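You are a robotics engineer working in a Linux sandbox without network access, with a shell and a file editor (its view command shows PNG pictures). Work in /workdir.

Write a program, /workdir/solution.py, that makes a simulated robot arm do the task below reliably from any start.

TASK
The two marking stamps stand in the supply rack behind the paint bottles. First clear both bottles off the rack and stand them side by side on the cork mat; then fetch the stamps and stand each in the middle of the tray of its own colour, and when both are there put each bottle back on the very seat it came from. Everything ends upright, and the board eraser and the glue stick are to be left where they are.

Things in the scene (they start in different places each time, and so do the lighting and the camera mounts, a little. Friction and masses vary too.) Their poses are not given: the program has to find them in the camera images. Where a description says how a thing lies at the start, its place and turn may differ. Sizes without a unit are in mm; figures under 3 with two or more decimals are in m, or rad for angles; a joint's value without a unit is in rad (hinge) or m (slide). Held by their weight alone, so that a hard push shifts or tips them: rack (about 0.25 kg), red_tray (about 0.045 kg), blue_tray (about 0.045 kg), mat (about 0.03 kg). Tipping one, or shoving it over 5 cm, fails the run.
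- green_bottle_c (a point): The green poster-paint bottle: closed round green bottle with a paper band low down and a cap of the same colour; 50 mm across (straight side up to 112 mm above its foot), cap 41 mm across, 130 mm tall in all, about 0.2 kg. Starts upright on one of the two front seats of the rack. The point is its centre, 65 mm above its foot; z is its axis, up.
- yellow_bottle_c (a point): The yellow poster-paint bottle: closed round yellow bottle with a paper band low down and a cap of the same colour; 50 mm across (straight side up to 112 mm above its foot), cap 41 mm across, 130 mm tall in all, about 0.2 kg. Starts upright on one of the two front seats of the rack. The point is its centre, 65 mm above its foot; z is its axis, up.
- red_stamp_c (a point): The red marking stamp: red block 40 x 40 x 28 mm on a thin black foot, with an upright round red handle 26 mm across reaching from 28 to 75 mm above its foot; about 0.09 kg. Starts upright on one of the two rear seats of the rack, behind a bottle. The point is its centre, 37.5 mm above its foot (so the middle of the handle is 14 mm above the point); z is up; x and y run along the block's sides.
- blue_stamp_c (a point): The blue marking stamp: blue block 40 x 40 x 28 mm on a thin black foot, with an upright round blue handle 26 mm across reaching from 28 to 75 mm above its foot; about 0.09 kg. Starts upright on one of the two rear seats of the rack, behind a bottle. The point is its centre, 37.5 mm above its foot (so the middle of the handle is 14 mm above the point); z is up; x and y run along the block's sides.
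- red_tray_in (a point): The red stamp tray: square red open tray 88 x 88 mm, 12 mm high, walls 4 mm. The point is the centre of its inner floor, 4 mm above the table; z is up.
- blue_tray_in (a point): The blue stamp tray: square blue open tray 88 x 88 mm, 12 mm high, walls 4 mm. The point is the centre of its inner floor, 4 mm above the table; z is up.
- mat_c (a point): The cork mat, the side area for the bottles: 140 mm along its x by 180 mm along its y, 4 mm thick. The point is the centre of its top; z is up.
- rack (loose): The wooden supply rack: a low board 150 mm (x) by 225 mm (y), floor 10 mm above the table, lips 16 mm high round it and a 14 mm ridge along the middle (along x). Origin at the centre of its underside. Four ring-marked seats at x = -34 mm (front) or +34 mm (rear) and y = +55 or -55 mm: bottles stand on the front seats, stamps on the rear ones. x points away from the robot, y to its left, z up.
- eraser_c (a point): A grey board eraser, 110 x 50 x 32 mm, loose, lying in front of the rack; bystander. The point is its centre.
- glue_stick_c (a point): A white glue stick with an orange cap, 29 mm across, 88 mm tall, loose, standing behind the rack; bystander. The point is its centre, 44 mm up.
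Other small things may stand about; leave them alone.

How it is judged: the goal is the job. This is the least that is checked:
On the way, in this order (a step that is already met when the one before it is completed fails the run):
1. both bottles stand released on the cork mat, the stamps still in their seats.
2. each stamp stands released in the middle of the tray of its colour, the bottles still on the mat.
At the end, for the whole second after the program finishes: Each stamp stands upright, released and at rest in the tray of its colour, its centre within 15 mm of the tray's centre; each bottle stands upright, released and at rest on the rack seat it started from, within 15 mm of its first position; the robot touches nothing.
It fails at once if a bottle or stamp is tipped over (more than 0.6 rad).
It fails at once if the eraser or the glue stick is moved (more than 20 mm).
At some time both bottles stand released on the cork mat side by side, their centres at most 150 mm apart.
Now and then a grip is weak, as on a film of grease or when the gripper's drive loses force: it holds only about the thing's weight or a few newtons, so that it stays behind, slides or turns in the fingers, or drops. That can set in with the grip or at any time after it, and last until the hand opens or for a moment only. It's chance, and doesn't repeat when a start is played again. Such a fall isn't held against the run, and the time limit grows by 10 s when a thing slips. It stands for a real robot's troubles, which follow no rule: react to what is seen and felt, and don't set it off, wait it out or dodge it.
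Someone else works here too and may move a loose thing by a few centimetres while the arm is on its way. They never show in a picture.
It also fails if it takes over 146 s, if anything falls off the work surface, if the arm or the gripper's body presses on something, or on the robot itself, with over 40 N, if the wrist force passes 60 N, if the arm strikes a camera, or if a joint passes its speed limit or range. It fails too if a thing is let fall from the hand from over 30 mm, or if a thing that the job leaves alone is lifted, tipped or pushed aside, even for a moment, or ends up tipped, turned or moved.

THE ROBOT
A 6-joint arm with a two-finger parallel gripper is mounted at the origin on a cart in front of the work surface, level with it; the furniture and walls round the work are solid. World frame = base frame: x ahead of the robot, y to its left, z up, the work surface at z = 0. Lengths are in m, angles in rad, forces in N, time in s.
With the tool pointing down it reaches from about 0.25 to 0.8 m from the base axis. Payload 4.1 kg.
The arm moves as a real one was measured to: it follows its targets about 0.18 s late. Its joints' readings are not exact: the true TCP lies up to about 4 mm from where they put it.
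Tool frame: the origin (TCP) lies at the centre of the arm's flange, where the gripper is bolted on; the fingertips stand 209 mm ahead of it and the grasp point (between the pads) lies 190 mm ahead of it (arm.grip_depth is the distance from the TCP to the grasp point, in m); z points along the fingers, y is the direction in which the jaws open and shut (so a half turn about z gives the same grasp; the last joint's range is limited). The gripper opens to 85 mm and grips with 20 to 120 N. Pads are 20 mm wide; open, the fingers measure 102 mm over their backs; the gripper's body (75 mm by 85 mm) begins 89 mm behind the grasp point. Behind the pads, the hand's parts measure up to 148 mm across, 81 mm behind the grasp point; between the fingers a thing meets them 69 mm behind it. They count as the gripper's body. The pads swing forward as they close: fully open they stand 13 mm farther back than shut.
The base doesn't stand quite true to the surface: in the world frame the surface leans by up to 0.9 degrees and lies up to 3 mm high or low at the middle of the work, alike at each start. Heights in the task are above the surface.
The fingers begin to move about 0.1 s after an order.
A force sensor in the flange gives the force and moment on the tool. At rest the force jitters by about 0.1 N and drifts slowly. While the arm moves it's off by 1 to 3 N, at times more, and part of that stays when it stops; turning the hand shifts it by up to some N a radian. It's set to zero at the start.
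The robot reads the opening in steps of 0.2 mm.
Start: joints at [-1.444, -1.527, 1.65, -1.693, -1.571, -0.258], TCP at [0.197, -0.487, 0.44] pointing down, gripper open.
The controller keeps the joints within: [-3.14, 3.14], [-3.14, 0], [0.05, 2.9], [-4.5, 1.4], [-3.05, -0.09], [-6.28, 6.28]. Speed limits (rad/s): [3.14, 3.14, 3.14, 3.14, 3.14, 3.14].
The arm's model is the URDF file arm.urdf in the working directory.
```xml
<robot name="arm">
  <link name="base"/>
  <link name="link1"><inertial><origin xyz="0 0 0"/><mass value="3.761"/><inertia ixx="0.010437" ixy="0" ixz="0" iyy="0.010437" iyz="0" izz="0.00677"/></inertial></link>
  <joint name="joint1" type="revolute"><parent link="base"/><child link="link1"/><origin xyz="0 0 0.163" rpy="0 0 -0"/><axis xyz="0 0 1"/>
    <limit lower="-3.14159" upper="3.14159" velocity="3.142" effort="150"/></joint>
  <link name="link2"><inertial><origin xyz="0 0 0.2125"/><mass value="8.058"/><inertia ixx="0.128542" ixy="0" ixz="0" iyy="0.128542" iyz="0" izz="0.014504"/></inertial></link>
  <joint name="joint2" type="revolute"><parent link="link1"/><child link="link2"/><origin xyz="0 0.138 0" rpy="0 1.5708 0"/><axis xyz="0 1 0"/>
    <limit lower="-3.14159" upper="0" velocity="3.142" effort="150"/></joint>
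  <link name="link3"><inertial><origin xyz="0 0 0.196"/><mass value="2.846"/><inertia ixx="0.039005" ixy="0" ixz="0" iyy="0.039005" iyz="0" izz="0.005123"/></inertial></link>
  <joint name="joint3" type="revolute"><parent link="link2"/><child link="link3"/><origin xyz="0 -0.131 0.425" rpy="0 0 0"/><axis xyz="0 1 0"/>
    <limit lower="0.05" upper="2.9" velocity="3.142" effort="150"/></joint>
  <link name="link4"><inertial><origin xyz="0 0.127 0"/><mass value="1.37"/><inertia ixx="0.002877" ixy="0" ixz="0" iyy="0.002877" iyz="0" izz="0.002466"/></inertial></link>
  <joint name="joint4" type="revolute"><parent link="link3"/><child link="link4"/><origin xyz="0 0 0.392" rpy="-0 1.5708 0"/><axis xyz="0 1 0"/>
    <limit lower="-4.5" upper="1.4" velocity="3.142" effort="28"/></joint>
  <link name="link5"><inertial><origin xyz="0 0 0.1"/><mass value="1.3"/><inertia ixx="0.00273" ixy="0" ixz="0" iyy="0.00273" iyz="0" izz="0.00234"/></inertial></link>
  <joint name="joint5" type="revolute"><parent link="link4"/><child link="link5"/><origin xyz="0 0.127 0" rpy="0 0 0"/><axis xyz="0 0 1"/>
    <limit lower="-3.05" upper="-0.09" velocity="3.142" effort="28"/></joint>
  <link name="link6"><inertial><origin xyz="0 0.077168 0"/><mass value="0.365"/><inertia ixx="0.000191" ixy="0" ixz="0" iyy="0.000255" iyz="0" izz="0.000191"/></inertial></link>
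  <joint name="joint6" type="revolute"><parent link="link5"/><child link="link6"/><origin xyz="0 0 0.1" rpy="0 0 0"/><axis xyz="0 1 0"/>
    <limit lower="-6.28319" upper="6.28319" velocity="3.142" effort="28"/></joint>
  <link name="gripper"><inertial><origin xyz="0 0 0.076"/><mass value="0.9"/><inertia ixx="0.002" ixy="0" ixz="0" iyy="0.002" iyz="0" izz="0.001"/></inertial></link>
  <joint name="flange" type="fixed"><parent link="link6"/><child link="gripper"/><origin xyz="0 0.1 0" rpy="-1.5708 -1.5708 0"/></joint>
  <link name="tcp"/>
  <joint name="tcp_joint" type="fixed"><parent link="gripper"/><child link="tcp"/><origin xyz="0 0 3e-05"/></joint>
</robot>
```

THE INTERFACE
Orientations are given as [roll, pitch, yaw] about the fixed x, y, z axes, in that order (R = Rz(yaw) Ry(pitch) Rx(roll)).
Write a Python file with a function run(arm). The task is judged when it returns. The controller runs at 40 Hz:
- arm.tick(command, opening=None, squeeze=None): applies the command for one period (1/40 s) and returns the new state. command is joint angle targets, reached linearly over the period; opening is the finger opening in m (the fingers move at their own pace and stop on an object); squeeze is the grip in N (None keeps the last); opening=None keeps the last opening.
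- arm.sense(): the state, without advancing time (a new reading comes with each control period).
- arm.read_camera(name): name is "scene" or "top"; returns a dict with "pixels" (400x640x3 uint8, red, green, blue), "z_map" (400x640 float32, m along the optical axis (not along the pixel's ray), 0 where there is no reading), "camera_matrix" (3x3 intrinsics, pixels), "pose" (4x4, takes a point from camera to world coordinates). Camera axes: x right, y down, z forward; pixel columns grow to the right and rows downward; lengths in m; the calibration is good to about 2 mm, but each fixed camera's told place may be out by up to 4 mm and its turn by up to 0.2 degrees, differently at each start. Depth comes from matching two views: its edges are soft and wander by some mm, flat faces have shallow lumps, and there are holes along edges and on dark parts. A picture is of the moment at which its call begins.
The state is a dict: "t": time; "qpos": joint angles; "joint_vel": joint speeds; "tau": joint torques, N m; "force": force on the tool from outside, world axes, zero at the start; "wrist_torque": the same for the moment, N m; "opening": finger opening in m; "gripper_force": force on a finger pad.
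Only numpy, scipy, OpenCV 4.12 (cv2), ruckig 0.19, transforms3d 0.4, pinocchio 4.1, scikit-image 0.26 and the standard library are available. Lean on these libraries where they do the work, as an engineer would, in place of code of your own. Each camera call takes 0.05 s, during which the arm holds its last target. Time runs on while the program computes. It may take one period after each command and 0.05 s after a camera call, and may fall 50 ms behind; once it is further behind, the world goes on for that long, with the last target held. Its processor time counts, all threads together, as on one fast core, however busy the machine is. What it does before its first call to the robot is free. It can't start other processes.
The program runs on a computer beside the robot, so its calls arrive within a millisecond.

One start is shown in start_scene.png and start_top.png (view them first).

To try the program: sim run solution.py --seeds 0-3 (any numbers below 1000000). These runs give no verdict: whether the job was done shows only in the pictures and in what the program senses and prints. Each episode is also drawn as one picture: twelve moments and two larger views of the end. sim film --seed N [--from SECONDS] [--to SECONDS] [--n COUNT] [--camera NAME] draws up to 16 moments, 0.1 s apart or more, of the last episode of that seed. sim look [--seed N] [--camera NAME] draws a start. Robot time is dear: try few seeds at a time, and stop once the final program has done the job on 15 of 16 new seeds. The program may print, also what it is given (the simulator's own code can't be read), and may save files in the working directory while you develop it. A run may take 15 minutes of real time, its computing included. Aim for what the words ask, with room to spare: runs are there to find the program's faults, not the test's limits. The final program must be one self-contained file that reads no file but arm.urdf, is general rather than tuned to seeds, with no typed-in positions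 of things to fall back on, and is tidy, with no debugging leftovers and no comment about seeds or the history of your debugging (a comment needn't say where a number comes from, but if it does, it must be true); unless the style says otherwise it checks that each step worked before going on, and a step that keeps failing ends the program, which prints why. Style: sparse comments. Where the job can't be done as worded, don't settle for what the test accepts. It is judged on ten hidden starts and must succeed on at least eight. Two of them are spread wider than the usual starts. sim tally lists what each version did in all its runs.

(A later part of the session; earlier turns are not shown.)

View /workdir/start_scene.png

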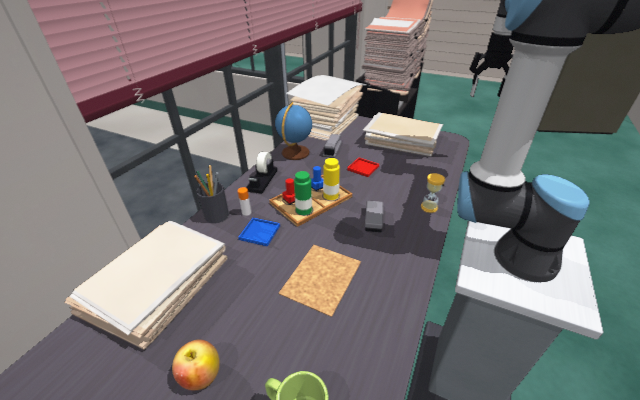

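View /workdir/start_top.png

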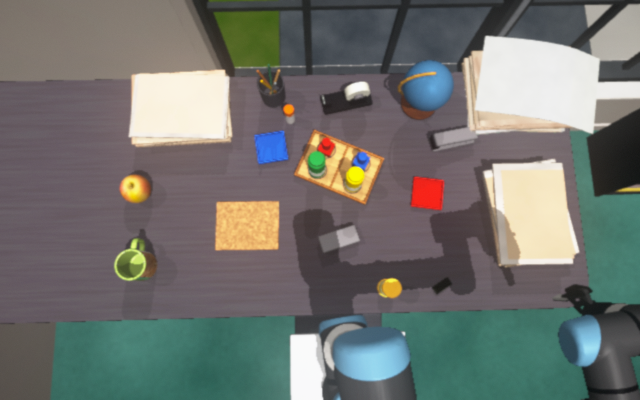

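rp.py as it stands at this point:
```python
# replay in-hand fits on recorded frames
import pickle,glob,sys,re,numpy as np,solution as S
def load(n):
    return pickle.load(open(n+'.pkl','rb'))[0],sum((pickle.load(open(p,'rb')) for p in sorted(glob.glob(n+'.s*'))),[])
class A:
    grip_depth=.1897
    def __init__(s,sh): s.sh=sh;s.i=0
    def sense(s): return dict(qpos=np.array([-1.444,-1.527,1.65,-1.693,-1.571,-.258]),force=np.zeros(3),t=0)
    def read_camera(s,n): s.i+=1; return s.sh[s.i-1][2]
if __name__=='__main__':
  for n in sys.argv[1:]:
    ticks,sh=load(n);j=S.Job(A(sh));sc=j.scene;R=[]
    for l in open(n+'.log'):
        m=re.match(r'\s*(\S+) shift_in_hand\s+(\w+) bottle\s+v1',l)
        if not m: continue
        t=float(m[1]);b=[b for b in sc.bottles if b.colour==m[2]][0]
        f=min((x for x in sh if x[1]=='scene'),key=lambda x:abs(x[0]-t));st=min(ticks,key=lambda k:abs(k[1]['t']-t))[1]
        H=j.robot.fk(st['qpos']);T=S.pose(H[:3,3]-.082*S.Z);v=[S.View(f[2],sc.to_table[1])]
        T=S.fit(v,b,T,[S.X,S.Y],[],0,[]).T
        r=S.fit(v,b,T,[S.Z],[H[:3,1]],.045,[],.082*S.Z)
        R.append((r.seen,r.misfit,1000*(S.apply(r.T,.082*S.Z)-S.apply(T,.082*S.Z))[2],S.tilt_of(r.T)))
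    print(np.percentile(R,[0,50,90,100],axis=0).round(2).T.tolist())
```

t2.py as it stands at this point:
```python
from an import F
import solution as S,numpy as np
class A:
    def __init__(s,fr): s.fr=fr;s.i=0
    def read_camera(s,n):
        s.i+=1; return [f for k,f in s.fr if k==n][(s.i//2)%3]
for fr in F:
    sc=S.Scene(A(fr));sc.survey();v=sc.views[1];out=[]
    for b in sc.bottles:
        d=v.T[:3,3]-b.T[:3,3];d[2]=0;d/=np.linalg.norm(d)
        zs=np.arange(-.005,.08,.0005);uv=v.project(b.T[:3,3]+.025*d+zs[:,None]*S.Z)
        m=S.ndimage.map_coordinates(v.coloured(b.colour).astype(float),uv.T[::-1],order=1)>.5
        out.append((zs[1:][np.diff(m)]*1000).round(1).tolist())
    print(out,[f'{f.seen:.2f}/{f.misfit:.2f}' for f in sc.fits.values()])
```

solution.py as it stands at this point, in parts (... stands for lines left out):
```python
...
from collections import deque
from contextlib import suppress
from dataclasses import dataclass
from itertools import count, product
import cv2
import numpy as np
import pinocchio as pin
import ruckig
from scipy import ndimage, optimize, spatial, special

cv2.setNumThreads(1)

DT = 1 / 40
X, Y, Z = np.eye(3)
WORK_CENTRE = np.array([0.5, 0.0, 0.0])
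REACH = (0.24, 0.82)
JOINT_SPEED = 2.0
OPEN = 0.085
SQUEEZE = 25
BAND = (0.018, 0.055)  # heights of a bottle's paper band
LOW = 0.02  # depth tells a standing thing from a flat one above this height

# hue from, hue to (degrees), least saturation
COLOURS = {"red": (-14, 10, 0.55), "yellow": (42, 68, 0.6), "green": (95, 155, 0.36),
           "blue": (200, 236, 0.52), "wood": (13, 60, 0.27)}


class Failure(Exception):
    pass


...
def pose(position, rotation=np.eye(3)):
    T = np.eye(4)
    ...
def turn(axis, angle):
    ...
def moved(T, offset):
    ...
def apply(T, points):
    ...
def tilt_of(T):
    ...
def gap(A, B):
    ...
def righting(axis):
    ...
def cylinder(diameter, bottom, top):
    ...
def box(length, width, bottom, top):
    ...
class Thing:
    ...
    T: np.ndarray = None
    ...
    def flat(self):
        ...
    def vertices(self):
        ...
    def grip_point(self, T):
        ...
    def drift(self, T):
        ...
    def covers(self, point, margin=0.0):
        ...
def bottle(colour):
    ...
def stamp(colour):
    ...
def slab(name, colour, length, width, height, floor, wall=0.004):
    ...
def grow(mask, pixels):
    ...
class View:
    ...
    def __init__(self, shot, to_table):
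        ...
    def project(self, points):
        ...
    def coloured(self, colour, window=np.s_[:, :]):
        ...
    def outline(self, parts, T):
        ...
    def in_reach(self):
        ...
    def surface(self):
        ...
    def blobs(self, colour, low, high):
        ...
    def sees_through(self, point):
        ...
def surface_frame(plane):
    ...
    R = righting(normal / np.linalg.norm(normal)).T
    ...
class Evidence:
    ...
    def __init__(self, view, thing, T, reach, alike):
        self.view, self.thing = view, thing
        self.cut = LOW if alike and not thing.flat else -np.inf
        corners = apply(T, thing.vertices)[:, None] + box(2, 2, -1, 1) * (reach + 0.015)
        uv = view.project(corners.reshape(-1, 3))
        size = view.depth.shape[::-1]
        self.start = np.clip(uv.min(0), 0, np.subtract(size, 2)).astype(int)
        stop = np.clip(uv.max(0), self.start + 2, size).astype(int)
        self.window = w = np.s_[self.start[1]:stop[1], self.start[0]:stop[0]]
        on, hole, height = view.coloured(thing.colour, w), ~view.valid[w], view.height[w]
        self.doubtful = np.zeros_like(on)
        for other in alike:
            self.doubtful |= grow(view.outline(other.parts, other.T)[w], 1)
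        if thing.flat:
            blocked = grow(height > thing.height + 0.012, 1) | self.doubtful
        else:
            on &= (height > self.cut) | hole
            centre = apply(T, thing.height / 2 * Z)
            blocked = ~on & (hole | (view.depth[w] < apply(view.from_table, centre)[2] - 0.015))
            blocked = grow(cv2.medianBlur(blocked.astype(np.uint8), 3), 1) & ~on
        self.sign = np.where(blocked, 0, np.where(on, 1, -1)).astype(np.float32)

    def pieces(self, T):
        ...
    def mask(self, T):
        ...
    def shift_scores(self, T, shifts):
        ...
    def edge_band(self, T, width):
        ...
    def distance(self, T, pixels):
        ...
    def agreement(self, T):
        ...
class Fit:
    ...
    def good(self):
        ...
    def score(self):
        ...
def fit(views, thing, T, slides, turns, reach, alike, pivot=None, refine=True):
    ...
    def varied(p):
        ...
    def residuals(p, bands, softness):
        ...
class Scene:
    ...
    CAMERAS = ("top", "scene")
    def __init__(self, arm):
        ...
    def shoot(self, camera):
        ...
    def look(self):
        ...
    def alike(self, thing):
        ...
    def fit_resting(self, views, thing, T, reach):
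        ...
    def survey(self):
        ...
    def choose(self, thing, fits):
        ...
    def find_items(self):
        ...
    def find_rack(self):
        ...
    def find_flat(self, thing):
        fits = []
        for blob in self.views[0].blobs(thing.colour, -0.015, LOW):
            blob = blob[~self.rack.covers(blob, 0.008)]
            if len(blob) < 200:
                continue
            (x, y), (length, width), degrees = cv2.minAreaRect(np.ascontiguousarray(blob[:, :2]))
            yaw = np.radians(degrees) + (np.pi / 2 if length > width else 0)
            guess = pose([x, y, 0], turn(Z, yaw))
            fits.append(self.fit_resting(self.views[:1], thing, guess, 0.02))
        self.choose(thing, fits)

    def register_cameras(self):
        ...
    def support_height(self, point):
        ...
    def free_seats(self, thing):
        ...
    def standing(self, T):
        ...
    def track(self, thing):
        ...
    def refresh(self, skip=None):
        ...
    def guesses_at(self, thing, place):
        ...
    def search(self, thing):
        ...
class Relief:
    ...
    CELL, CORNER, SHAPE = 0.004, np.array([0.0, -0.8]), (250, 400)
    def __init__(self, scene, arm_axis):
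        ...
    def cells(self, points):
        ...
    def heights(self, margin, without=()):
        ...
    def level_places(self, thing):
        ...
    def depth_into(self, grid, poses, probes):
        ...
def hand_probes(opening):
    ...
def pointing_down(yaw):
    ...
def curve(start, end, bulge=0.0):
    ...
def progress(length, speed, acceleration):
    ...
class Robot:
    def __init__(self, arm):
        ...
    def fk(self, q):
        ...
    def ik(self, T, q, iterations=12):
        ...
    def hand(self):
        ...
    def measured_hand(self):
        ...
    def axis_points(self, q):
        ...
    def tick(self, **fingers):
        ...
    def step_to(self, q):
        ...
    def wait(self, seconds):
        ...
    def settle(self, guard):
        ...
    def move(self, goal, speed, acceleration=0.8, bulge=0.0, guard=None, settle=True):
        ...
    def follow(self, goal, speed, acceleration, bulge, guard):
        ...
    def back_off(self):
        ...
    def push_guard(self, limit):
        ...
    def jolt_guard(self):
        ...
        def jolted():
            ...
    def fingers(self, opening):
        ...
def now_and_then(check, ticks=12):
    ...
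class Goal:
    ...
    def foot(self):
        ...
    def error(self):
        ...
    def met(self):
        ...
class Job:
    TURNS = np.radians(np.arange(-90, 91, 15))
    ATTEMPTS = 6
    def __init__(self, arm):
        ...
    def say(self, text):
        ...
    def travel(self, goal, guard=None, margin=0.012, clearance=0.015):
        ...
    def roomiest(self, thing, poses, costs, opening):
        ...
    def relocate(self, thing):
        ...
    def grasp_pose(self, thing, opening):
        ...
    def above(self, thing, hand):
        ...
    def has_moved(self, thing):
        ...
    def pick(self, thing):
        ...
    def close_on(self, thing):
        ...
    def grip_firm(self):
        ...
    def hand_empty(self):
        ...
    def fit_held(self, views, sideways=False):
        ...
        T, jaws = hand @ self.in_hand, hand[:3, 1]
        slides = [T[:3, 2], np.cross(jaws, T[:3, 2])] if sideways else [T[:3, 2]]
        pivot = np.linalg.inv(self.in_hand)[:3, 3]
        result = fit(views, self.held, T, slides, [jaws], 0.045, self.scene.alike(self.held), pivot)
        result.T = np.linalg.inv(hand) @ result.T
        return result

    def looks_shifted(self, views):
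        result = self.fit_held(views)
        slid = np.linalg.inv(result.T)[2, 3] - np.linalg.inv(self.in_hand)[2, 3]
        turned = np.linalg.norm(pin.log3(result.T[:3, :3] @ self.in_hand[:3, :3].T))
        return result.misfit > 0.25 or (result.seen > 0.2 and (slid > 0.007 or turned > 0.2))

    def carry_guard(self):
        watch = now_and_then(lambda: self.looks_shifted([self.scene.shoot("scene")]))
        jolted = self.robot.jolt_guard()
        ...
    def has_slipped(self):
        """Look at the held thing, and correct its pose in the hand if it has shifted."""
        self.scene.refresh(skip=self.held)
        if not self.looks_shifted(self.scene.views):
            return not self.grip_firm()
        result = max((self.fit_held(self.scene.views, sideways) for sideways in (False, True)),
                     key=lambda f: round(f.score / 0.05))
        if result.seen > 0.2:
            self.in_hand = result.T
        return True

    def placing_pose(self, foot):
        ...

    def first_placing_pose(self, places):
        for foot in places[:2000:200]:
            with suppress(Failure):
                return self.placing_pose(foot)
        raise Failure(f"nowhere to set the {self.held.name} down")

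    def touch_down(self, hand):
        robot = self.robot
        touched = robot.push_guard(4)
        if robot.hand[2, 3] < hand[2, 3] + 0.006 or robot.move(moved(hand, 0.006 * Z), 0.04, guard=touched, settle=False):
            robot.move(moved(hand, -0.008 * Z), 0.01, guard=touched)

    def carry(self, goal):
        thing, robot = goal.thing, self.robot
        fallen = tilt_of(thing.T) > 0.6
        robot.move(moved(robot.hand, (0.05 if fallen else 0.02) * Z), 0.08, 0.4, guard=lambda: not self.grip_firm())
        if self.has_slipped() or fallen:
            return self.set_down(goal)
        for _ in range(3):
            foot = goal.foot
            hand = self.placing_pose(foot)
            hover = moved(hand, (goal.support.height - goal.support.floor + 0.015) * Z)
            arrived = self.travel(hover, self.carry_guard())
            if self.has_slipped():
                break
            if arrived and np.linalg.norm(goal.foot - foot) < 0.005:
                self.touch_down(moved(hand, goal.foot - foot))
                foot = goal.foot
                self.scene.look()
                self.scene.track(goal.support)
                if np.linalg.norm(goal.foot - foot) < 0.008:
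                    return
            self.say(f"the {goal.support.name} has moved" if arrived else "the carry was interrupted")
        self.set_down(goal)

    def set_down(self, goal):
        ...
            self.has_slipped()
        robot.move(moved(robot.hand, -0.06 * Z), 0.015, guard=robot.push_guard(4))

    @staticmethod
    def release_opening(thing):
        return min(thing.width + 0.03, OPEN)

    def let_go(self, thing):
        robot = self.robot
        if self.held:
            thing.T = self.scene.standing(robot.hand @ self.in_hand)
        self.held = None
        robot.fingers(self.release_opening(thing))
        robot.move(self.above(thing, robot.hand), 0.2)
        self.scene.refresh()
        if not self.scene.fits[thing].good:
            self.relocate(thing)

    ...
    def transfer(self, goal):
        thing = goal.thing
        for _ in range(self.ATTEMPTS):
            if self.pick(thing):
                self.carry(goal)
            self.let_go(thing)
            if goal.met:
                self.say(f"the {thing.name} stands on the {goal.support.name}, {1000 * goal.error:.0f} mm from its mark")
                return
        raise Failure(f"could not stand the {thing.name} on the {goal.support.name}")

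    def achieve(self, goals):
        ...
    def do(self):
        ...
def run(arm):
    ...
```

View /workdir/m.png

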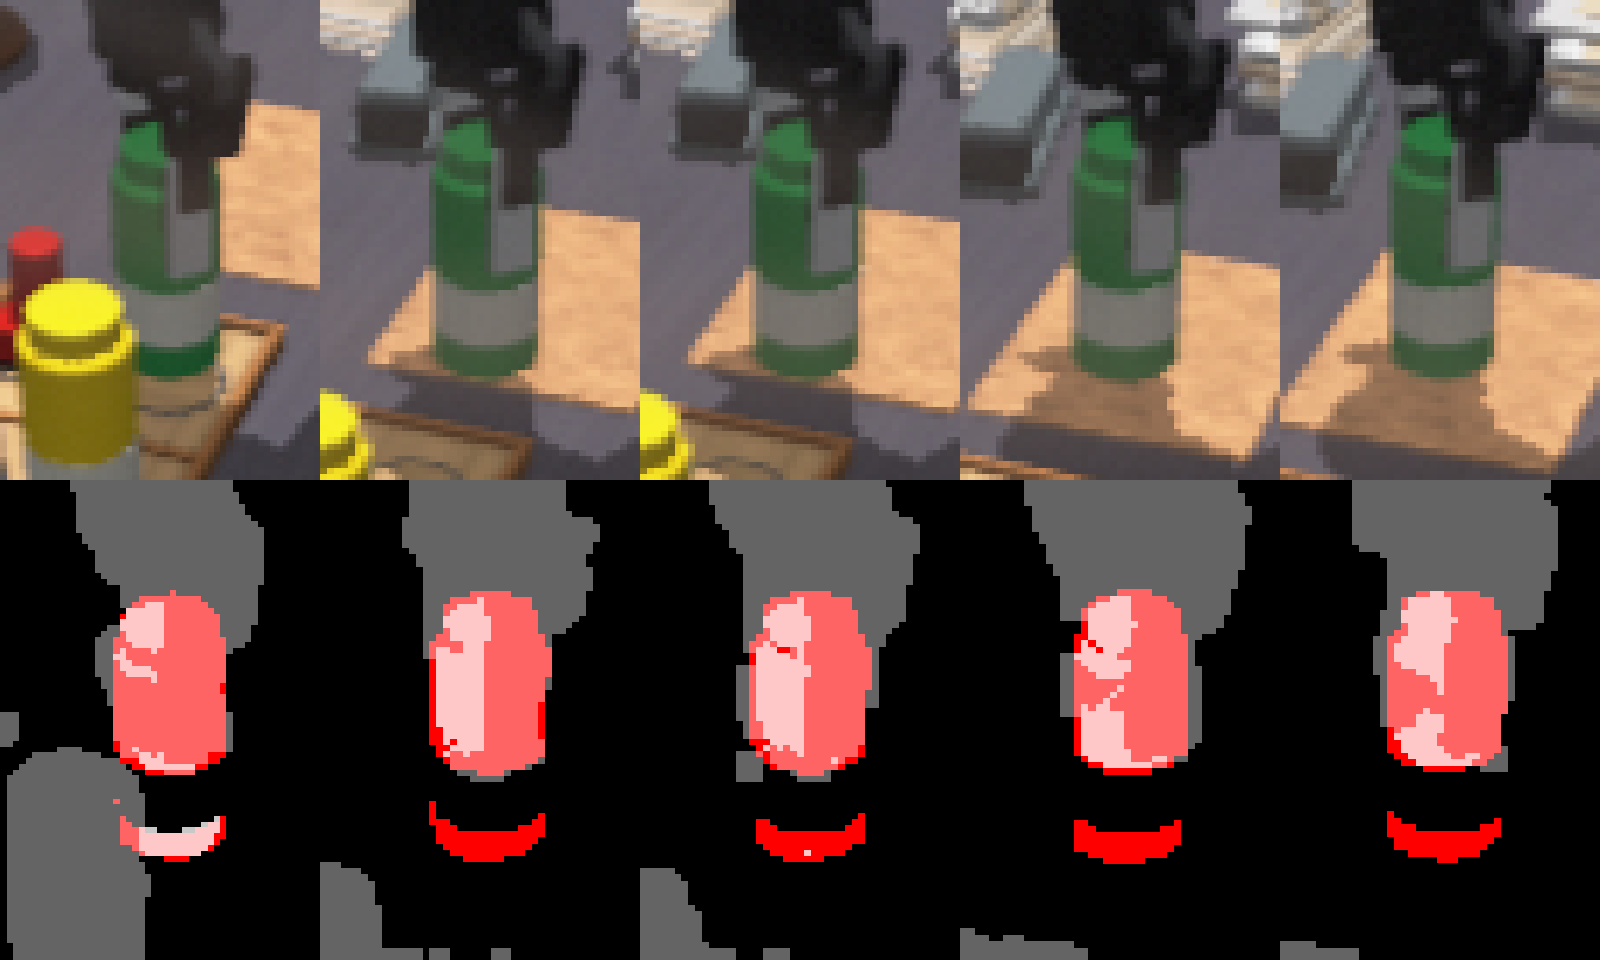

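```bash
cd /workdir; cat > t4.py <<'E'
from rp import *
import cv2
H={'red':(-20,12),'yellow':(38,70),'green':(80,165),'blue':(200,240)}
for n in '73220011 87159151 67513087 90068281 96842290 12401394 5288233 70571955'.split():
    t,sh=load('data/r_'+n);j=S.Job(A(sh));sc=j.scene;out={c:[] for c in H};hu={c:[] for c in H}
    for x in sh[::3]:
        v=S.View(x[2],sc.to_table[sc.CAMERAS.index(x[1])]);h,s,val=np.moveaxis(v.hsv,-1,0)
        free=j.relief.heights(.02,without=sc.items)[j.relief.cells(v.points)]<.02
        for c,(lo,hi) in H.items():
            m=((h-lo)%360<hi-lo)&(s>.2)&(val>.1);m=~S.grow(~m,1)&(v.height>.028)&(v.height<.17)&v.in_reach()&free
            if m.sum()>25: out[c].append(np.percentile(s[m],20));hu[c].append(np.percentile((h[m]-lo)%360+lo,[10,90]))
    print(n,*[f'{c} S {np.percentile(out[c],[0,5,50]).round(2)} h {np.min(hu[c]):.0f}..{np.max(hu[c]):.0f}' for c in H])
E
OMP_NUM_THREADS=1 python t4.py
```

```text
73220011 red S [0.66 0.68 0.7 ] h 0..4 yellow S [0.73 0.73 0.75] h 47..59 green S [0.42 0.42 0.45] h 118..134 blue S [0.56 0.57 0.61] h 212..226
87159151 red S [0.83 0.83 0.85] h 1..3 yellow S [0.84 0.85 0.86] h 49..59 green S [0.7  0.7  0.71] h 135..140 blue S [0.79 0.82 0.83] h 211..220
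67513087 red S [0.53 0.54 0.81] h -0..4 yellow S [0.6  0.63 0.81] h 45..60 green S [0.31 0.33 0.45] h 101..141 blue S [0.76 0.76 0.83] h 210..220
90068281 red S [0.78 0.79 0.84] h 0..5 yellow S [0.83 0.83 0.84] h 45..59 green S [0.64 0.64 0.7 ] h 116..141 blue S [0.68 0.7  0.81] h 214..225
96842290 red S [0.68 0.68 0.7 ] h -1..3 yellow S [0.63 0.66 0.71] h 43..58 green S [0.42 0.43 0.47] h 124..136 blue S [0.58 0.58 0.68] h 213..226
12401394 red S [0.75 0.75 0.85] h 0..5 yellow S [0.63 0.76 0.78] h 45..60 green S [0.51 0.65 0.72] h 111..141 blue S [0.65 0.67 0.83] h 208..223
5288233 red S [0.83 0.84 0.85] h 0..4 yellow S [0.67 0.82 0.83] h 45..60 green S [0.71 0.71 0.72] h 134..141 blue S [0.7  0.81 0.83] h 211..221
70571955 red S [0.78 0.82 0.85] h 0..5 yellow S [0.85 0.85 0.85] h 43..59 green S [0.63 0.63 0.7 ] h 113..137 blue S [0.62 0.65 0.81] h 216..229
```

```bash
cd /workdir; python - <<'E'
s=open('solution.py').read()
def rep(a,b,n=1):
    global s
    assert s.count(a)==n,(s.count(a),a); s=s.replace(a,b)
rep('''(-14, 10, 0.55), "yellow": (42, 68, 0.6), "green": (95, 155, 0.36),
           "blue": (200, 236, 0.52)''','''(-14, 10, 0.45), "yellow": (42, 68, 0.55), "green": (80, 160, 0.22),
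           "blue": (200, 236, 0.45)''')
rep("REACH = (0.24, 0.82)","REACH = (0.2, 0.88)")
rep('''            centre = apply(T, thing.height / 2 * Z)
            blocked = ~on & (hole | (view.depth[w] < apply(view.from_table, centre)[2] - 0.015))
            blocked = grow(cv2.medianBlur(blocked.astype(np.uint8), 3), 1) & ~on
''','''            behind = view.depth[w] - apply(view.from_table @ T, thing.height / 2 * Z)[2]
            elsewhere = on & ~hole & (np.abs(behind) > thing.height / 2 + reach + 0.03)
            in_front = ~on & (hole | (behind < -0.015))
            blocked = elsewhere | (grow(cv2.medianBlur(in_front.astype(np.uint8), 3), 1) & ~on)
''')
rep('''            (x, y), (length, width), degrees = cv2.minAreaRect(np.ascontiguousarray(blob[:, :2]))
            yaw = np.radians(degrees) + (np.pi / 2 if length > width else 0)
            guess = pose([x, y, 0], turn(Z, yaw))
            fits.append(self.fit_resting(self.views[:1], thing, guess, 0.02))
''','''            (x, y), _, degrees = cv2.minAreaRect(np.ascontiguousarray(blob[:, :2]))
            for yaw in np.radians([degrees, degrees + 90]):
                fits.append(self.fit_resting(self.views[:1], thing, pose([x, y, 0], turn(Z, yaw)), 0.02))
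''')
rep('''    def looks_shifted(self, views):
        result = self.fit_held(views)
        slid = np.linalg.inv(result.T)[2, 3] - np.linalg.inv(self.in_hand)[2, 3]
''','''    def slid_out(self, in_hand):
        return np.linalg.inv(in_hand)[2, 3] - np.linalg.inv(self.in_hand)[2, 3]

    def looks_shifted(self, views):
        result = self.fit_held(views)
''')
rep("(slid > 0.007 or","(self.slid_out(result.T) > 0.007 or")
rep('''        if result.seen > 0.2:
''','''        if result.seen > 0.2 and self.slid_out(result.T) > -0.008:
''')
a=s.index("    def touch_down"); b=s.index("    def carry(self")
s=s[:a]+'''    def touch_down(self, hand):
        """Lower until the thing is felt to stand, or until it must stand even if it has not slid."""
        robot, touched = self.robot, self.robot.push_guard(4)
        near = moved(hand, 0.006 * Z)
        if robot.hand[2, 3] < near[2, 3] or robot.move(near, 0.04, guard=touched, settle=False):
            slid = max(np.linalg.inv(self.in_hand)[2, 3] - self.held.grip_height, 0)
            robot.move(moved(hand, -(slid + 0.008) * Z), 0.01, guard=touched)

'''+s[b:]
rep("def let_go(self, thing):\n        robot = self.robot","def let_go(self, goal):\n        thing, robot = goal.thing, self.robot")
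rep("        if not self.scene.fits[thing].good:\n","        if not (self.scene.fits[thing].good and self.scene.fits[goal.support].good):\n")
rep("self.let_go(thing)","self.let_go(goal)")
open('solution.py','w').write(s)
E
export OMP_NUM_THREADS=1; python t2.py | cut -d"'" -f2-; python rp.py data/r_67513087 data/r_96842290 data/r_73220011 2>&1 | tail -3; awk 'length>120' solution.py; cat solution.py
```

```text
0.61/0.05', '1.00/0.00', '0.99/0.00', '0.98/0.00', '0.88/0.00', '0.83/0.00', '0.72/0.02', '0.81/0.01']
0.63/0.05', '1.00/0.00', '1.00/0.00', '0.97/0.00', '0.88/0.00', '0.93/0.00', '0.71/0.04', '0.79/0.02']
0.62/0.04', '1.00/0.00', '0.99/0.00', '0.98/0.00', '0.82/0.00', '0.89/0.00', '0.73/0.02', '0.79/0.01']
0.63/0.04', '0.99/0.00', '0.99/0.00', '0.96/0.00', '0.86/0.00', '0.89/0.00', '0.78/0.00', '0.76/0.01']
0.59/0.03', '0.98/0.00', '0.98/0.00', '0.96/0.00', '0.85/0.00', '0.88/0.00', '0.75/0.00', '0.75/0.02']
0.59/0.03', '1.00/0.00', '0.98/0.00', '0.97/0.00', '0.89/0.00', '0.86/0.00', '0.80/0.01', '0.74/0.00']
0.64/0.03', '0.99/0.00', '0.99/0.00', '0.97/0.00', '0.84/0.00', '0.89/0.00', '0.78/0.01', '0.73/0.01']
0.63/0.04', '0.99/0.00', '0.99/0.00', '0.96/0.00', '0.88/0.00', '0.88/0.01', '0.78/0.00', '0.76/0.02']
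    slices_having_nans = np.isnan(arr[-1, ...])
                                  ~~~^^^^^^^^^
IndexError: index -1 is out of bounds for axis 0 with size 0
                self.say(f"the {thing.name} stands on the {goal.support.name}, {1000 * goal.error:.0f} mm from its mark")
"""Clear the bottles to the mat, stand the stamps in their trays, put the bottles back.

Things are located by fitting their known outlines to both cameras. All poses are in the table
frame (z = 0 on the surface); a thing's origin is its foot, the hand's is its grasp point.
"""
from collections import deque
from contextlib import suppress
from dataclasses import dataclass
from itertools import count, product

import cv2
import numpy as np
import pinocchio as pin
import ruckig
from scipy import ndimage, optimize, spatial, special

cv2.setNumThreads(1)

DT = 1 / 40
X, Y, Z = np.eye(3)
WORK_CENTRE = np.array([0.5, 0.0, 0.0])
REACH = (0.2, 0.88)
JOINT_SPEED = 2.0
OPEN = 0.085
SQUEEZE = 25
BAND = (0.018, 0.055)  # heights of a bottle's paper band
LOW = 0.02  # depth tells a standing thing from a flat one above this height

# hue from, hue to (degrees), least saturation
COLOURS = {"red": (-14, 10, 0.45), "yellow": (42, 68, 0.55), "green": (80, 160, 0.22),
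           "blue": (200, 236, 0.45), "wood": (13, 60, 0.27)}


class Failure(Exception):
    pass


# ---------------------------------------------------------------- geometry

def pose(position, rotation=np.eye(3)):
    T = np.eye(4)
    T[:3, :3], T[:3, 3] = rotation, position
    return T


def turn(axis, angle):
    return pin.exp3(np.asarray(axis, float) * angle)


def moved(T, offset):
    return pose(T[:3, 3] + offset, T[:3, :3])


def apply(T, points):
    return points @ T[:3, :3].T + T[:3, 3]


def tilt_of(T):
    return np.arccos(np.clip(T[2, 2], -1, 1))


def gap(A, B):
    return np.linalg.norm(A[:2, 3] - B[:2, 3])


def righting(axis):
    """The least rotation that takes the unit vector to the vertical."""
    normal = np.cross(axis, Z)
    sine = np.linalg.norm(normal)
    return turn(normal / max(sine, 1e-9), np.arctan2(sine, axis[2]))


def cylinder(diameter, bottom, top):
    angles = np.linspace(0, 2 * np.pi, 20, endpoint=False)
    return np.array([[diameter / 2 * np.cos(a), diameter / 2 * np.sin(a), z]
                     for a, z in product(angles, (bottom, top))])


def box(length, width, bottom, top):
    return np.array(list(product((-length / 2, length / 2), (-width / 2, width / 2), (bottom, top))))


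@dataclass(eq=False)
class Thing:
    name: str
    colour: str
    parts: list  # convex pieces that show the colour
    plain: list  # convex pieces that do not
    height: float
    floor: float = 0.0  # height at which other things stand on it
    width: float = 0.0  # across the jaws
    grip_height: float = 0.0
    radius: float = 0.0
    carry_speed: float = 0.0
    round: bool = False
    hollow: list = None  # floor and walls, where the outline hides them
    T: np.ndarray = None

    @property
    def flat(self):
        return self.floor > 0

    @property
    def vertices(self):
        return np.vstack(self.parts + self.plain)

    def grip_point(self, T):
        return apply(T, self.grip_height * Z)

    def drift(self, T):
        return np.linalg.norm(self.grip_point(T) - self.grip_point(self.T))

    def covers(self, point, margin=0.0):
        local = apply(np.linalg.inv(self.T), point)
        return np.all(np.abs(local[..., :2]) < self.parts[0].max(0)[:2] + margin, axis=-1)


def bottle(colour):
    parts = [cylinder(0.05, BAND[1], 0.112), cylinder(0.041, 0.112, 0.13), cylinder(0.05, 0, BAND[0])]
    return Thing(f"{colour} bottle", colour, parts, [cylinder(0.05, *BAND)], 0.13,
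                 width=0.05, grip_height=0.082, radius=0.025, carry_speed=0.11, round=True)


def stamp(colour):
    return Thing(f"{colour} stamp", colour, [box(0.04, 0.04, 0.003, 0.028), cylinder(0.026, 0.028, 0.075)],
                 [box(0.04, 0.04, 0, 0.003)], 0.075,
                 width=0.026, grip_height=0.056, radius=0.02, carry_speed=0.14)


def slab(name, colour, length, width, height, floor, wall=0.004):
    hollow = [box(length, width, 0, floor)]
    for side in (-0.5, 0.5):
        hollow += [box(wall, width, 0, height) + side * (length - wall) * X,
                   box(length, wall, 0, height) + side * (width - wall) * Y]
    return Thing(name, colour, [box(length, width, 0, height)], [], height, floor=floor, hollow=hollow)


# ---------------------------------------------------------------- vision

def grow(mask, pixels):
    return cv2.dilate(mask.astype(np.uint8), np.ones((2 * pixels + 1,) * 2, np.uint8)) > 0


class View:
    """One picture, with its points in the table frame."""

    def __init__(self, shot, to_table):
        self.K = np.asarray(shot["camera_matrix"], float)
        self.T = to_table @ shot["pose"]
        self.from_table = np.linalg.inv(self.T)
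        self.depth = shot["z_map"]
        self.valid = self.depth > 0
        v, u = np.indices(self.depth.shape, dtype=np.float32)
        to_ray = (self.T[:3, :3] @ np.linalg.inv(self.K)).astype(np.float32)
        self.rays = cv2.transform(np.dstack([u, v, np.ones_like(u)]), to_ray)
        self.points = self.rays * self.depth[..., None] + self.T[:3, 3].astype(np.float32)
        self.height = cv2.medianBlur(np.ascontiguousarray(self.points[..., 2]), 3)
        self.hsv = cv2.cvtColor(shot["pixels"].astype(np.float32) / 255, cv2.COLOR_RGB2HSV)

    def project(self, points):
        p = apply(self.from_table, points) @ self.K.T
        return p[..., :2] / p[..., 2:]

    def coloured(self, colour, window=np.s_[:, :]):
        low, high, saturation = COLOURS[colour]
        h, s, v = np.moveaxis(self.hsv[window], -1, 0)
        return ((h - low) % 360 < high - low) & (s > saturation) & (v > 0.12)

    def outline(self, parts, T):
        mask = np.zeros(self.depth.shape, np.uint8)
        for part in parts:
            hull = cv2.convexHull(np.round(self.project(apply(T, part)) * 16).astype(np.int32))
            cv2.fillConvexPoly(mask, hull, 1, shift=4)
        return mask > 0

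    def in_reach(self):
        radius = np.hypot(self.points[..., 0], self.points[..., 1])
        return self.valid & (radius > REACH[0]) & (radius < REACH[1]) & (self.points[..., 0] > 0.15)

    def surface(self):
        """Slopes and height of the work surface as this picture shows it."""
        p = self.points[self.in_reach() & (self.hsv[..., 1] < 0.25)][::3] - WORK_CENTRE
        p = p[(np.abs(p[:, 2]) < 0.025) & (np.abs(p[:, 1]) < 0.45)]
        A, keep = np.c_[p[:, :2], np.ones(len(p))], np.ones(len(p), bool)
        for _ in range(6):
            plane = np.linalg.lstsq(A[keep], p[keep, 2], rcond=None)[0]
            error = p[:, 2] - A @ plane
            keep = np.abs(error) < 2.5 * error[keep].std()
        return plane

    def blobs(self, colour, low, high):
        mask = self.coloured(colour) & self.in_reach() & (self.height > low) & (self.height < high)
        labels, points = ndimage.label(grow(mask, 1))[0][mask], self.points[mask]
        return [points[labels == k] for k in np.flatnonzero(np.bincount(labels) >= 15)]

    def sees_through(self, point):
        u, v = np.maximum(np.rint(self.project(point)).astype(int), 1)
        depths = self.depth[v - 1:v + 2, u - 1:u + 2]
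        return depths.size > 0 and depths.min() > apply(self.from_table, point)[2] + 0.01


def surface_frame(plane):
    normal = np.array([-plane[0], -plane[1], 1])
    R = righting(normal / np.linalg.norm(normal)).T
    return pose(WORK_CENTRE + plane[2] * Z - R @ WORK_CENTRE, R)


class Evidence:
    """The pixels round a thing's expected place: +1 on it, -1 off it, 0 where the view is blocked."""

    def __init__(self, view, thing, T, reach, alike):
        self.view, self.thing = view, thing
        self.cut = LOW if alike and not thing.flat else -np.inf
        corners = apply(T, thing.vertices)[:, None] + box(2, 2, -1, 1) * (reach + 0.015)
        uv = view.project(corners.reshape(-1, 3))
        size = view.depth.shape[::-1]
        self.start = np.clip(uv.min(0), 0, np.subtract(size, 2)).astype(int)
        stop = np.clip(uv.max(0), self.start + 2, size).astype(int)
        self.window = w = np.s_[self.start[1]:stop[1], self.start[0]:stop[0]]
        on, hole, height = view.coloured(thing.colour, w), ~view.valid[w], view.height[w]
        self.doubtful = np.zeros_like(on)
        for other in alike:
            self.doubtful |= grow(view.outline(other.parts, other.T)[w], 1)
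        if thing.flat:
            blocked = grow(height > thing.height + 0.012, 1) | self.doubtful
        else:
            on &= (height > self.cut) | hole
            behind = view.depth[w] - apply(view.from_table @ T, thing.height / 2 * Z)[2]
            elsewhere = on & ~hole & (np.abs(behind) > thing.height / 2 + reach + 0.03)
            in_front = ~on & (hole | (behind < -0.015))
            blocked = elsewhere | (grow(cv2.medianBlur(in_front.astype(np.uint8), 3), 1) & ~on)
        self.sign = np.where(blocked, 0, np.where(on, 1, -1)).astype(np.float32)

    def pieces(self, T):
        """Image outlines of the thing's pieces from far to near, each with whether it shows the colour."""
        pieces = []
        for k, part in enumerate(self.thing.parts + self.thing.plain):
            points = apply(T, part)
            along = (T[:3, 3] - self.view.T[:3, 3]) @ T[:3, 2] * part[:, 2].mean()
            points[:, 2] = np.maximum(points[:, 2], self.cut)
            uv = self.view.project(points) - self.start
            hull = uv[cv2.convexHull(uv.astype(np.float32), returnPoints=False)[:, 0]]
            pieces.append((along, hull, k < len(self.thing.parts)))
        return [piece[1:] for piece in sorted(pieces, key=lambda piece: -piece[0])]

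    def mask(self, T):
        mask = np.zeros(self.sign.shape, np.uint8)
        for hull, coloured in self.pieces(T):
            cv2.fillConvexPoly(mask, np.rint(hull * 16).astype(np.int32), int(coloured), shift=4)
        return mask > 0

    def shift_scores(self, T, shifts):
        inside = self.mask(T)
        if not inside.any():
            return np.zeros(len(shifts))
        v, u = np.nonzero(inside)
        kernel = inside[v.min():v.max() + 1, u.min():u.max() + 1].astype(np.float32)
        score = cv2.filter2D(self.sign, -1, kernel, anchor=(0, 0), borderType=cv2.BORDER_CONSTANT)
        centre = apply(T, self.thing.height * 0.6 * Z)
        uv = self.view.project(centre + shifts) - self.view.project(centre) + [u.min(), v.min()]
        return ndimage.map_coordinates(score, uv.T[::-1], order=1)

    def edge_band(self, T, width):
        inside = self.mask(T)
        band = grow(inside, width) & grow(~inside, width) & (self.sign != 0)
        return np.argwhere(band)[:, ::-1], self.sign[band] > 0

    def distance(self, T, pixels):
        """Signed distance of pixels from the outline, negative inside."""
        distance = np.full(len(pixels), 99.0)
        for hull, coloured in self.pieces(T):
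            edges = np.diff(hull, axis=0, append=hull[:1])
            normals = edges[:, ::-1] * [1, -1] / (np.linalg.norm(edges, axis=1, keepdims=True) + 1e-12)
            to_piece = (pixels @ normals.T - (normals * hull).sum(1)).max(1)
            distance = np.minimum(distance, to_piece) if coloured else np.maximum(distance, -to_piece)
        return distance

    def agreement(self, T):
        """Pixel counts: confirming, contradicting, and in the whole outline."""
        inside = self.mask(T)
        core, rim = ~grow(~inside, 1), grow(inside, 4) & ~grow(inside, 1)
        on, off = self.sign > 0, self.sign < 0
        return (inside & on).sum(), (core & off).sum() + (rim & on & ~self.doubtful).sum(), max(inside.sum(), 1)


@dataclass
class Fit:
    T: np.ndarray
    seen: float  # share of the outline confirmed, in the better view
    misfit: float  # contradicting pixels per confirming one

    @property
    def good(self):
        return self.seen > 0.25 and self.misfit < 0.15

    @property
    def score(self):
        return min(self.seen, 0.5) - self.misfit


def fit(views, thing, T, slides, turns, reach, alike, pivot=None, refine=True):
    """Fit the outline, free to slide along and turn about the given axes, within reach of T."""
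    evidence = [Evidence(view, thing, T, reach, alike) for view in views]
    slides, turns = np.reshape(slides, (-1, 3)), np.reshape(turns, (-1, 3))
    pivot = thing.height / 2 * Z if pivot is None else pivot
    if reach > 0:
        steps = np.arange(-round(reach / 0.003), round(reach / 0.003) + 1) * 0.003
        shifts = np.array(list(product(*[steps] * len(slides[:2])))) @ slides[:2]
        scores = sum(e.shift_scores(T, shifts) for e in evidence)
        T = moved(T, shifts[np.argmax(scores - 200 * np.linalg.norm(shifts, axis=1))])

    def varied(p):
        R = pin.exp3(p[len(slides):] @ turns * 0.02) @ T[:3, :3]
        return pose(apply(T, pivot) + p[:len(slides)] @ slides * 0.001 - R @ pivot, R)

    def residuals(p, bands, softness):
        trial = varied(p)
        return np.concatenate([special.expit(-e.distance(trial, pixels) / softness) - on
                               for e, (pixels, on) in zip(evidence, bands)] + [0.05 * p])

    for width, softness in ((6, 1.0), (3, 0.5)) if refine else ():
        bands = [e.edge_band(T, width) for e in evidence]
        result = optimize.least_squares(residuals, np.zeros(len(slides) + len(turns)), method="lm",
                                        args=(bands, softness), ftol=1e-3, max_nfev=10)
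        T = varied(result.x)
    counts = np.array([e.agreement(T) for e in evidence])
    misfit = counts[:, 1].sum() / max(counts[:, 0].sum(), 20)
    if not thing.flat:
        misfit += any(view.sees_through(apply(T, share * thing.height * Z))
                      for view, share in product(views, (0.25, 0.8)))
    return Fit(T, (counts[:, 0] / counts[:, 2]).max(), misfit)


class Scene:
    """What is known of the things on the table, kept up to date from the cameras."""

    CAMERAS = ("top", "scene")

    def __init__(self, arm):
        self.arm = arm
        self.bottles = [bottle("green"), bottle("yellow")]
< truncated lines 354-704 >
...----------------------------- the job

def now_and_then(check, ticks=12):
    calls = count(1)
    return lambda: next(calls) % ticks == 0 and check()


@dataclass
class Goal:
    thing: Thing
    support: Thing
    xy: tuple  # in the support's frame

    @property
    def foot(self):
        return apply(self.support.T, np.array([*self.xy, self.support.floor]))

    @property
    def error(self):
        return np.linalg.norm(self.foot[:2] - self.thing.T[:2, 3])

    @property
    def met(self):
        return self.error < 0.009 and tilt_of(self.thing.T) < 0.1


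class Job:
    TURNS = np.radians(np.arange(-90, 91, 15))
    ATTEMPTS = 6

    def __init__(self, arm):
        self.robot = Robot(arm)
        self.scene = Scene(arm)
        self.scene.survey()
        self.robot.table = self.scene.table
        self.relief = Relief(self.scene, self.robot.axis_points(self.robot.q))
        self.home = self.robot.hand
        self.held = None
        self.in_hand = None  # pose of the held thing in the hand's frame
        self.grip_opening = None

    def say(self, text):
        print(f"{self.robot.state['t']:5.1f} s: {text}")

    # Getting about

    def travel(self, goal, guard=None, margin=0.012, clearance=0.015):
        """Go to the pose by the route that needs the least climbing."""
        robot, start = self.robot, self.robot.hand
        probes, speed, acceleration = hand_probes(robot.state["opening"]), 0.4, 1.0
        if self.held:
            probes = np.vstack([probes, apply(self.in_hand, self.held.vertices)])
            speed, acceleration = self.held.carry_speed, 0.4
        grid = self.relief.heights(margin, without=[self.held])
        samples = np.linspace(0, 1, int(gap(start, goal) / 0.012) + 12)
        routes = []
        for bulge in (0, -0.1, 0.1, -0.2, 0.2, -0.3, 0.3, -0.45, 0.45):
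            poses = np.array(list(map(curve(start, goal, bulge), samples)))
            radius = np.linalg.norm(poses[:, :2, 3], axis=1)
            overreach = max(min(0.33, *radius[[0, -1]]) - radius.min(), radius.max() - max(0.72, *radius[[0, -1]]))
            level = (poses[:, 2, 3] + self.relief.depth_into(grid, poses, probes)).max() + clearance
            routes.append((max(level, goal[2, 3]) + 0.04 * abs(bulge) + 5 * max(overreach, 0), level, bulge))
        _, level, bulge = min(routes)
        begin, end = (moved(T, max(level - T[2, 3], 0) * Z) for T in (start, goal))
        return (robot.move(begin, speed, acceleration, guard=guard, settle=False)
                and robot.move(end, speed, acceleration, bulge, guard=guard, settle=False)
                and robot.move(goal, speed, acceleration, guard=guard))

    def roomiest(self, thing, poses, costs, opening):
        """Of the hand poses round a thing, the one that best keeps hand and arm clear of the rest."""
        costs, probes = np.array(costs, float), hand_probes(opening)
        for margin, weight in ((0, 10), (0.004, 3), (0.008, 1), (0.012, 0.4), (0.02, 0.1)):
            depth = self.relief.depth_into(self.relief.heights(margin, without=[thing]), poses, probes)
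            costs += weight * np.clip(depth / 0.004 + 1, 0, 1)
            if margin == 0:
                costs[depth > 0.012] = np.inf
        grid = self.relief.heights(0.06, without=[thing])
        for k in np.argsort(costs)[:np.isfinite(costs).sum()]:
            q = self.robot.ik(poses[k], self.robot.q, 40)
            if q is not None and q[2] > 0.3 and self.robot.ik(moved(poses[k], 0.15 * Z), q, 20) is not None:
                wrist = self.robot.axis_points(q)[-60:-12]
                if self.relief.depth_into(grid, [np.eye(4)], wrist)[0] < -0.06:
                    return poses[k]
        raise Failure(f"no room for the hand at the {thing.name}")

    def relocate(self, thing):
        """Take the arm out of the cameras' way and find the thing afresh."""
        self.say(f"standing back to look for the {thing.name}")
        bearing = max(np.arctan2(*thing.T[1::-1, 3]) - 0.9, np.arctan2(*self.home[1::-1, 3]))
        self.travel(pose([0.48 * np.cos(bearing), 0.48 * np.sin(bearing), self.home[2, 3]], pointing_down(bearing)))
        self.scene.refresh()
        result = self.scene.fits[thing]
        if not result.good or result.misfit > 0.05:
            self.scene.search(thing)

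    # Picking up

    def grasp_pose(self, thing, opening):
        axis, point = thing.T[:3, 2], thing.grip_point(thing.T)
        if tilt_of(thing.T) < 0.6:
            poses = [pose(point, righting(axis).T @ pointing_down(yaw)) for yaw in self.TURNS]
            return self.roomiest(thing, poses, 0.1 * np.abs(self.TURNS), opening)
        # A fallen thing is taken aslant, so that the hand is still above it once it is upright.
        point[2] = max(point[2], self.scene.support_height(point) + 0.028)
        heading = np.arctan2(axis[1], axis[0])
        yaw = (heading + np.pi / 2) % np.pi - np.pi / 2
        leans = np.radians([45, 35, 25, 15])
        poses = [pose(point, turn(turn(Z, heading) @ Y, lean) @ pointing_down(yaw)) for lean in leans]
        return self.roomiest(thing, poses, -leans, opening)

    def above(self, thing, hand):
        top = apply(thing.T, thing.vertices)[:, 2].max()
        return moved(hand, max(top + 0.032 - hand[2, 3], 0.03) * Z)

    def has_moved(self, thing):
        result = self.scene.fit_resting([self.scene.shoot("scene")], thing, thing.T, 0.05)
        return result.good and thing.drift(result.T) > 0.009

    def pick(self, thing):
        robot, scene = self.robot, self.scene
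        opening = min(thing.width + 0.045, OPEN)
        robot.tick(opening=opening)
        for _ in range(self.ATTEMPTS):
            planned, grasp = thing.T, self.grasp_pose(thing, opening)
            self.travel(self.above(thing, grasp))
            scene.refresh()
            if scene.fits[thing].misfit > 0.25:
                self.relocate(thing)
                continue
            if thing.drift(planned) > 0.005:
                self.say(f"the {thing.name} has moved")
                continue
            grasp = moved(grasp, thing.grip_point(thing.T) - thing.grip_point(planned))
            pushed, watch = robot.push_guard(7), now_and_then(lambda: self.has_moved(thing))
            if robot.move(grasp, 0.07, guard=lambda: pushed() or watch()) and not self.has_moved(thing):
                return self.close_on(thing)
            self.say(f"the way down to the {thing.name} was not clear")
            robot.move(self.above(thing, robot.hand), 0.15)
        raise Failure(f"cannot get the hand round the {thing.name}")

    def close_on(self, thing):
        robot, scene = self.robot, self.scene
        robot.fingers(0.0)
        self.grip_opening = robot.state["opening"]
        if abs(self.grip_opening - thing.width) > 0.006 or not self.grip_firm():
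            self.say(f"no firm grip on the {thing.name}")
            return False
        scene.look()
        centred = fit(scene.views, thing, thing.T, [robot.hand[:3, 1]], [], 0.009, scene.alike(thing))
        if centred.good:
            thing.T = centred.T
        self.held, self.in_hand = thing, np.linalg.inv(robot.hand) @ thing.T
        return True

    # Carrying

    def grip_firm(self):
        state = self.robot.state
        return state["gripper_force"] > 0.5 * SQUEEZE and abs(state["opening"] - self.grip_opening) < 0.002

    def hand_empty(self):
        return self.robot.state["opening"] < 0.5 * self.held.width

    def fit_held(self, views, sideways=False):
        """Fit the held thing, free to slide along its axis and to turn between the pads."""
        hand = self.robot.measured_hand
        T, jaws = hand @ self.in_hand, hand[:3, 1]
        slides = [T[:3, 2], np.cross(jaws, T[:3, 2])] if sideways else [T[:3, 2]]
        pivot = np.linalg.inv(self.in_hand)[:3, 3]
        result = fit(views, self.held, T, slides, [jaws], 0.045, self.scene.alike(self.held), pivot)
        result.T = np.linalg.inv(hand) @ result.T
        return result

    def slid_out(self, in_hand):
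        return np.linalg.inv(in_hand)[2, 3] - np.linalg.inv(self.in_hand)[2, 3]

    def looks_shifted(self, views):
        result = self.fit_held(views)
        turned = np.linalg.norm(pin.log3(result.T[:3, :3] @ self.in_hand[:3, :3].T))
        return result.misfit > 0.25 or (result.seen > 0.2 and (self.slid_out(result.T) > 0.007 or turned > 0.2))

    def carry_guard(self):
        watch = now_and_then(lambda: self.looks_shifted([self.scene.shoot("scene")]))
        jolted = self.robot.jolt_guard()
        return lambda: not self.grip_firm() or jolted() or watch()

    def has_slipped(self):
        """Look at the held thing, and correct its pose in the hand if it has shifted."""
        self.scene.refresh(skip=self.held)
        if not self.looks_shifted(self.scene.views):
            return not self.grip_firm()
        result = max((self.fit_held(self.scene.views, sideways) for sideways in (False, True)),
                     key=lambda f: round(f.score / 0.05))
        if result.seen > 0.2 and self.slid_out(result.T) > -0.008:
            self.in_hand = result.T
        return True

    def placing_pose(self, foot):
        """The hand pose that stands the held thing upright at foot."""
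        hand = self.robot.hand
        upright = righting((hand @ self.in_hand)[:3, 2]) @ hand[:3, :3]
        turns = self.TURNS if -upright[2, 2] > 0.9 else 1.9 * self.TURNS
        rotations = [turn(Z, angle) @ upright for angle in turns]
        poses = [pose(foot - R @ self.in_hand[:3, 3], R) for R in rotations]
        return self.roomiest(self.held, poses, 0.1 * np.abs(turns), self.release_opening(self.held))

    def first_placing_pose(self, places):
        for foot in places[:2000:200]:
            with suppress(Failure):
                return self.placing_pose(foot)
        raise Failure(f"nowhere to set the {self.held.name} down")

    def touch_down(self, hand):
        """Lower until the thing is felt to stand, or until it must stand even if it has not slid."""
        robot, touched = self.robot, self.robot.push_guard(4)
        near = moved(hand, 0.006 * Z)
        if robot.hand[2, 3] < near[2, 3] or robot.move(near, 0.04, guard=touched, settle=False):
            slid = max(np.linalg.inv(self.in_hand)[2, 3] - self.held.grip_height, 0)
            robot.move(moved(hand, -(slid + 0.008) * Z), 0.01, guard=touched)

    def carry(self, goal):
        thing, robot = goal.thing, self.robot
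        fallen = tilt_of(thing.T) > 0.6
        robot.move(moved(robot.hand, (0.05 if fallen else 0.02) * Z), 0.08, 0.4, guard=lambda: not self.grip_firm())
        if self.has_slipped() or fallen:
            return self.set_down(goal)
        for _ in range(3):
            foot = goal.foot
            hand = self.placing_pose(foot)
            hover = moved(hand, (goal.support.height - goal.support.floor + 0.015) * Z)
            arrived = self.travel(hover, self.carry_guard())
            if self.has_slipped():
                break
            if arrived and np.linalg.norm(goal.foot - foot) < 0.005:
                self.touch_down(moved(hand, goal.foot - foot))
                foot = goal.foot
                self.scene.look()
                self.scene.track(goal.support)
                if np.linalg.norm(goal.foot - foot) < 0.008:
                    return
            self.say(f"the {goal.support.name} has moved" if arrived else "the carry was interrupted")
        self.set_down(goal)

    def set_down(self, goal):
        """Stand the held thing on the nearest level place, or at its goal if that is close."""
        thing, robot = self.held, self.robot
        for _ in range(2):
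            if self.hand_empty():
                self.say(f"the {thing.name} has dropped")
                return
            self.say(f"setting the {thing.name} down to grip it anew")
            here = robot.hand @ self.in_hand
            places = np.vstack([goal.foot, *self.scene.free_seats(thing), self.relief.level_places(thing)])
            distances = np.linalg.norm((places - here[:3, 3])[:, :2], axis=1)
            distances[0] -= 0.015
            hand = self.first_placing_pose(places[np.argsort(distances)])
            pushed = robot.push_guard(12)
            if tilt_of(here) > 0.6:
                arrived = self.travel(moved(hand, 0.02 * Z), lambda: pushed() or self.hand_empty())
            else:
                # A slipping thing is not lifted any more than it must be.
                height = np.clip(here[2, 3] - (hand @ self.in_hand)[2, 3], 0, 0.02)
                arrived = self.travel(moved(hand, height * Z), lambda: pushed() or self.hand_empty(),
                                      margin=0.004, clearance=0.002)
            if arrived:
                return self.touch_down(hand)
            robot.move(moved(robot.hand, 0.008 * Z), 0.05)
            self.has_slipped()
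        robot.move(moved(robot.hand, -0.06 * Z), 0.015, guard=robot.push_guard(4))

    @staticmethod
    def release_opening(thing):
        return min(thing.width + 0.03, OPEN)

    def let_go(self, goal):
        thing, robot = goal.thing, self.robot
        if self.held:
            thing.T = self.scene.standing(robot.hand @ self.in_hand)
        self.held = None
        robot.fingers(self.release_opening(thing))
        robot.move(self.above(thing, robot.hand), 0.2)
        self.scene.refresh()
        if not (self.scene.fits[thing].good and self.scene.fits[goal.support].good):
            self.relocate(thing)

    # The steps

    def transfer(self, goal):
        thing = goal.thing
        for _ in range(self.ATTEMPTS):
            if self.pick(thing):
                self.carry(goal)
            self.let_go(goal)
            if goal.met:
                self.say(f"the {thing.name} stands on the {goal.support.name}, {1000 * goal.error:.0f} mm from its mark")
                return
        raise Failure(f"could not stand the {thing.name} on the {goal.support.name}")

    def achieve(self, goals):
        for goal in goals * 2:
            if not goal.met:
                self.transfer(goal)
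        if not all(goal.met for goal in goals):
            raise Failure("things do not stay where they are put")

    def do(self):
        scene, rack, mat = self.scene, self.scene.rack, self.scene.mat
        bottles = sorted(scene.bottles, key=lambda b: gap(b.T, mat.T))
        seats = [Goal(b, rack, apply(np.linalg.inv(rack.T), b.T[:3, 3])[:2]) for b in bottles]
        far = np.copysign(0.048, (mat.T[:3, 3] - rack.T[:3, 3]) @ mat.T[:3, 1])
        self.achieve([Goal(bottles[0], mat, (0, far)), Goal(bottles[1], mat, (0, -far))])
        self.achieve([Goal(s, scene.trays[s.colour], (0, 0))
                      for s in sorted(scene.stamps, key=lambda s: gap(s.T, scene.trays[s.colour].T))])
        self.achieve(seats[::-1])
        self.say("done")


def run(arm):
    try:
        Job(arm).do()
    except Failure as reason:
        print(f"Stopped: {reason}")
```

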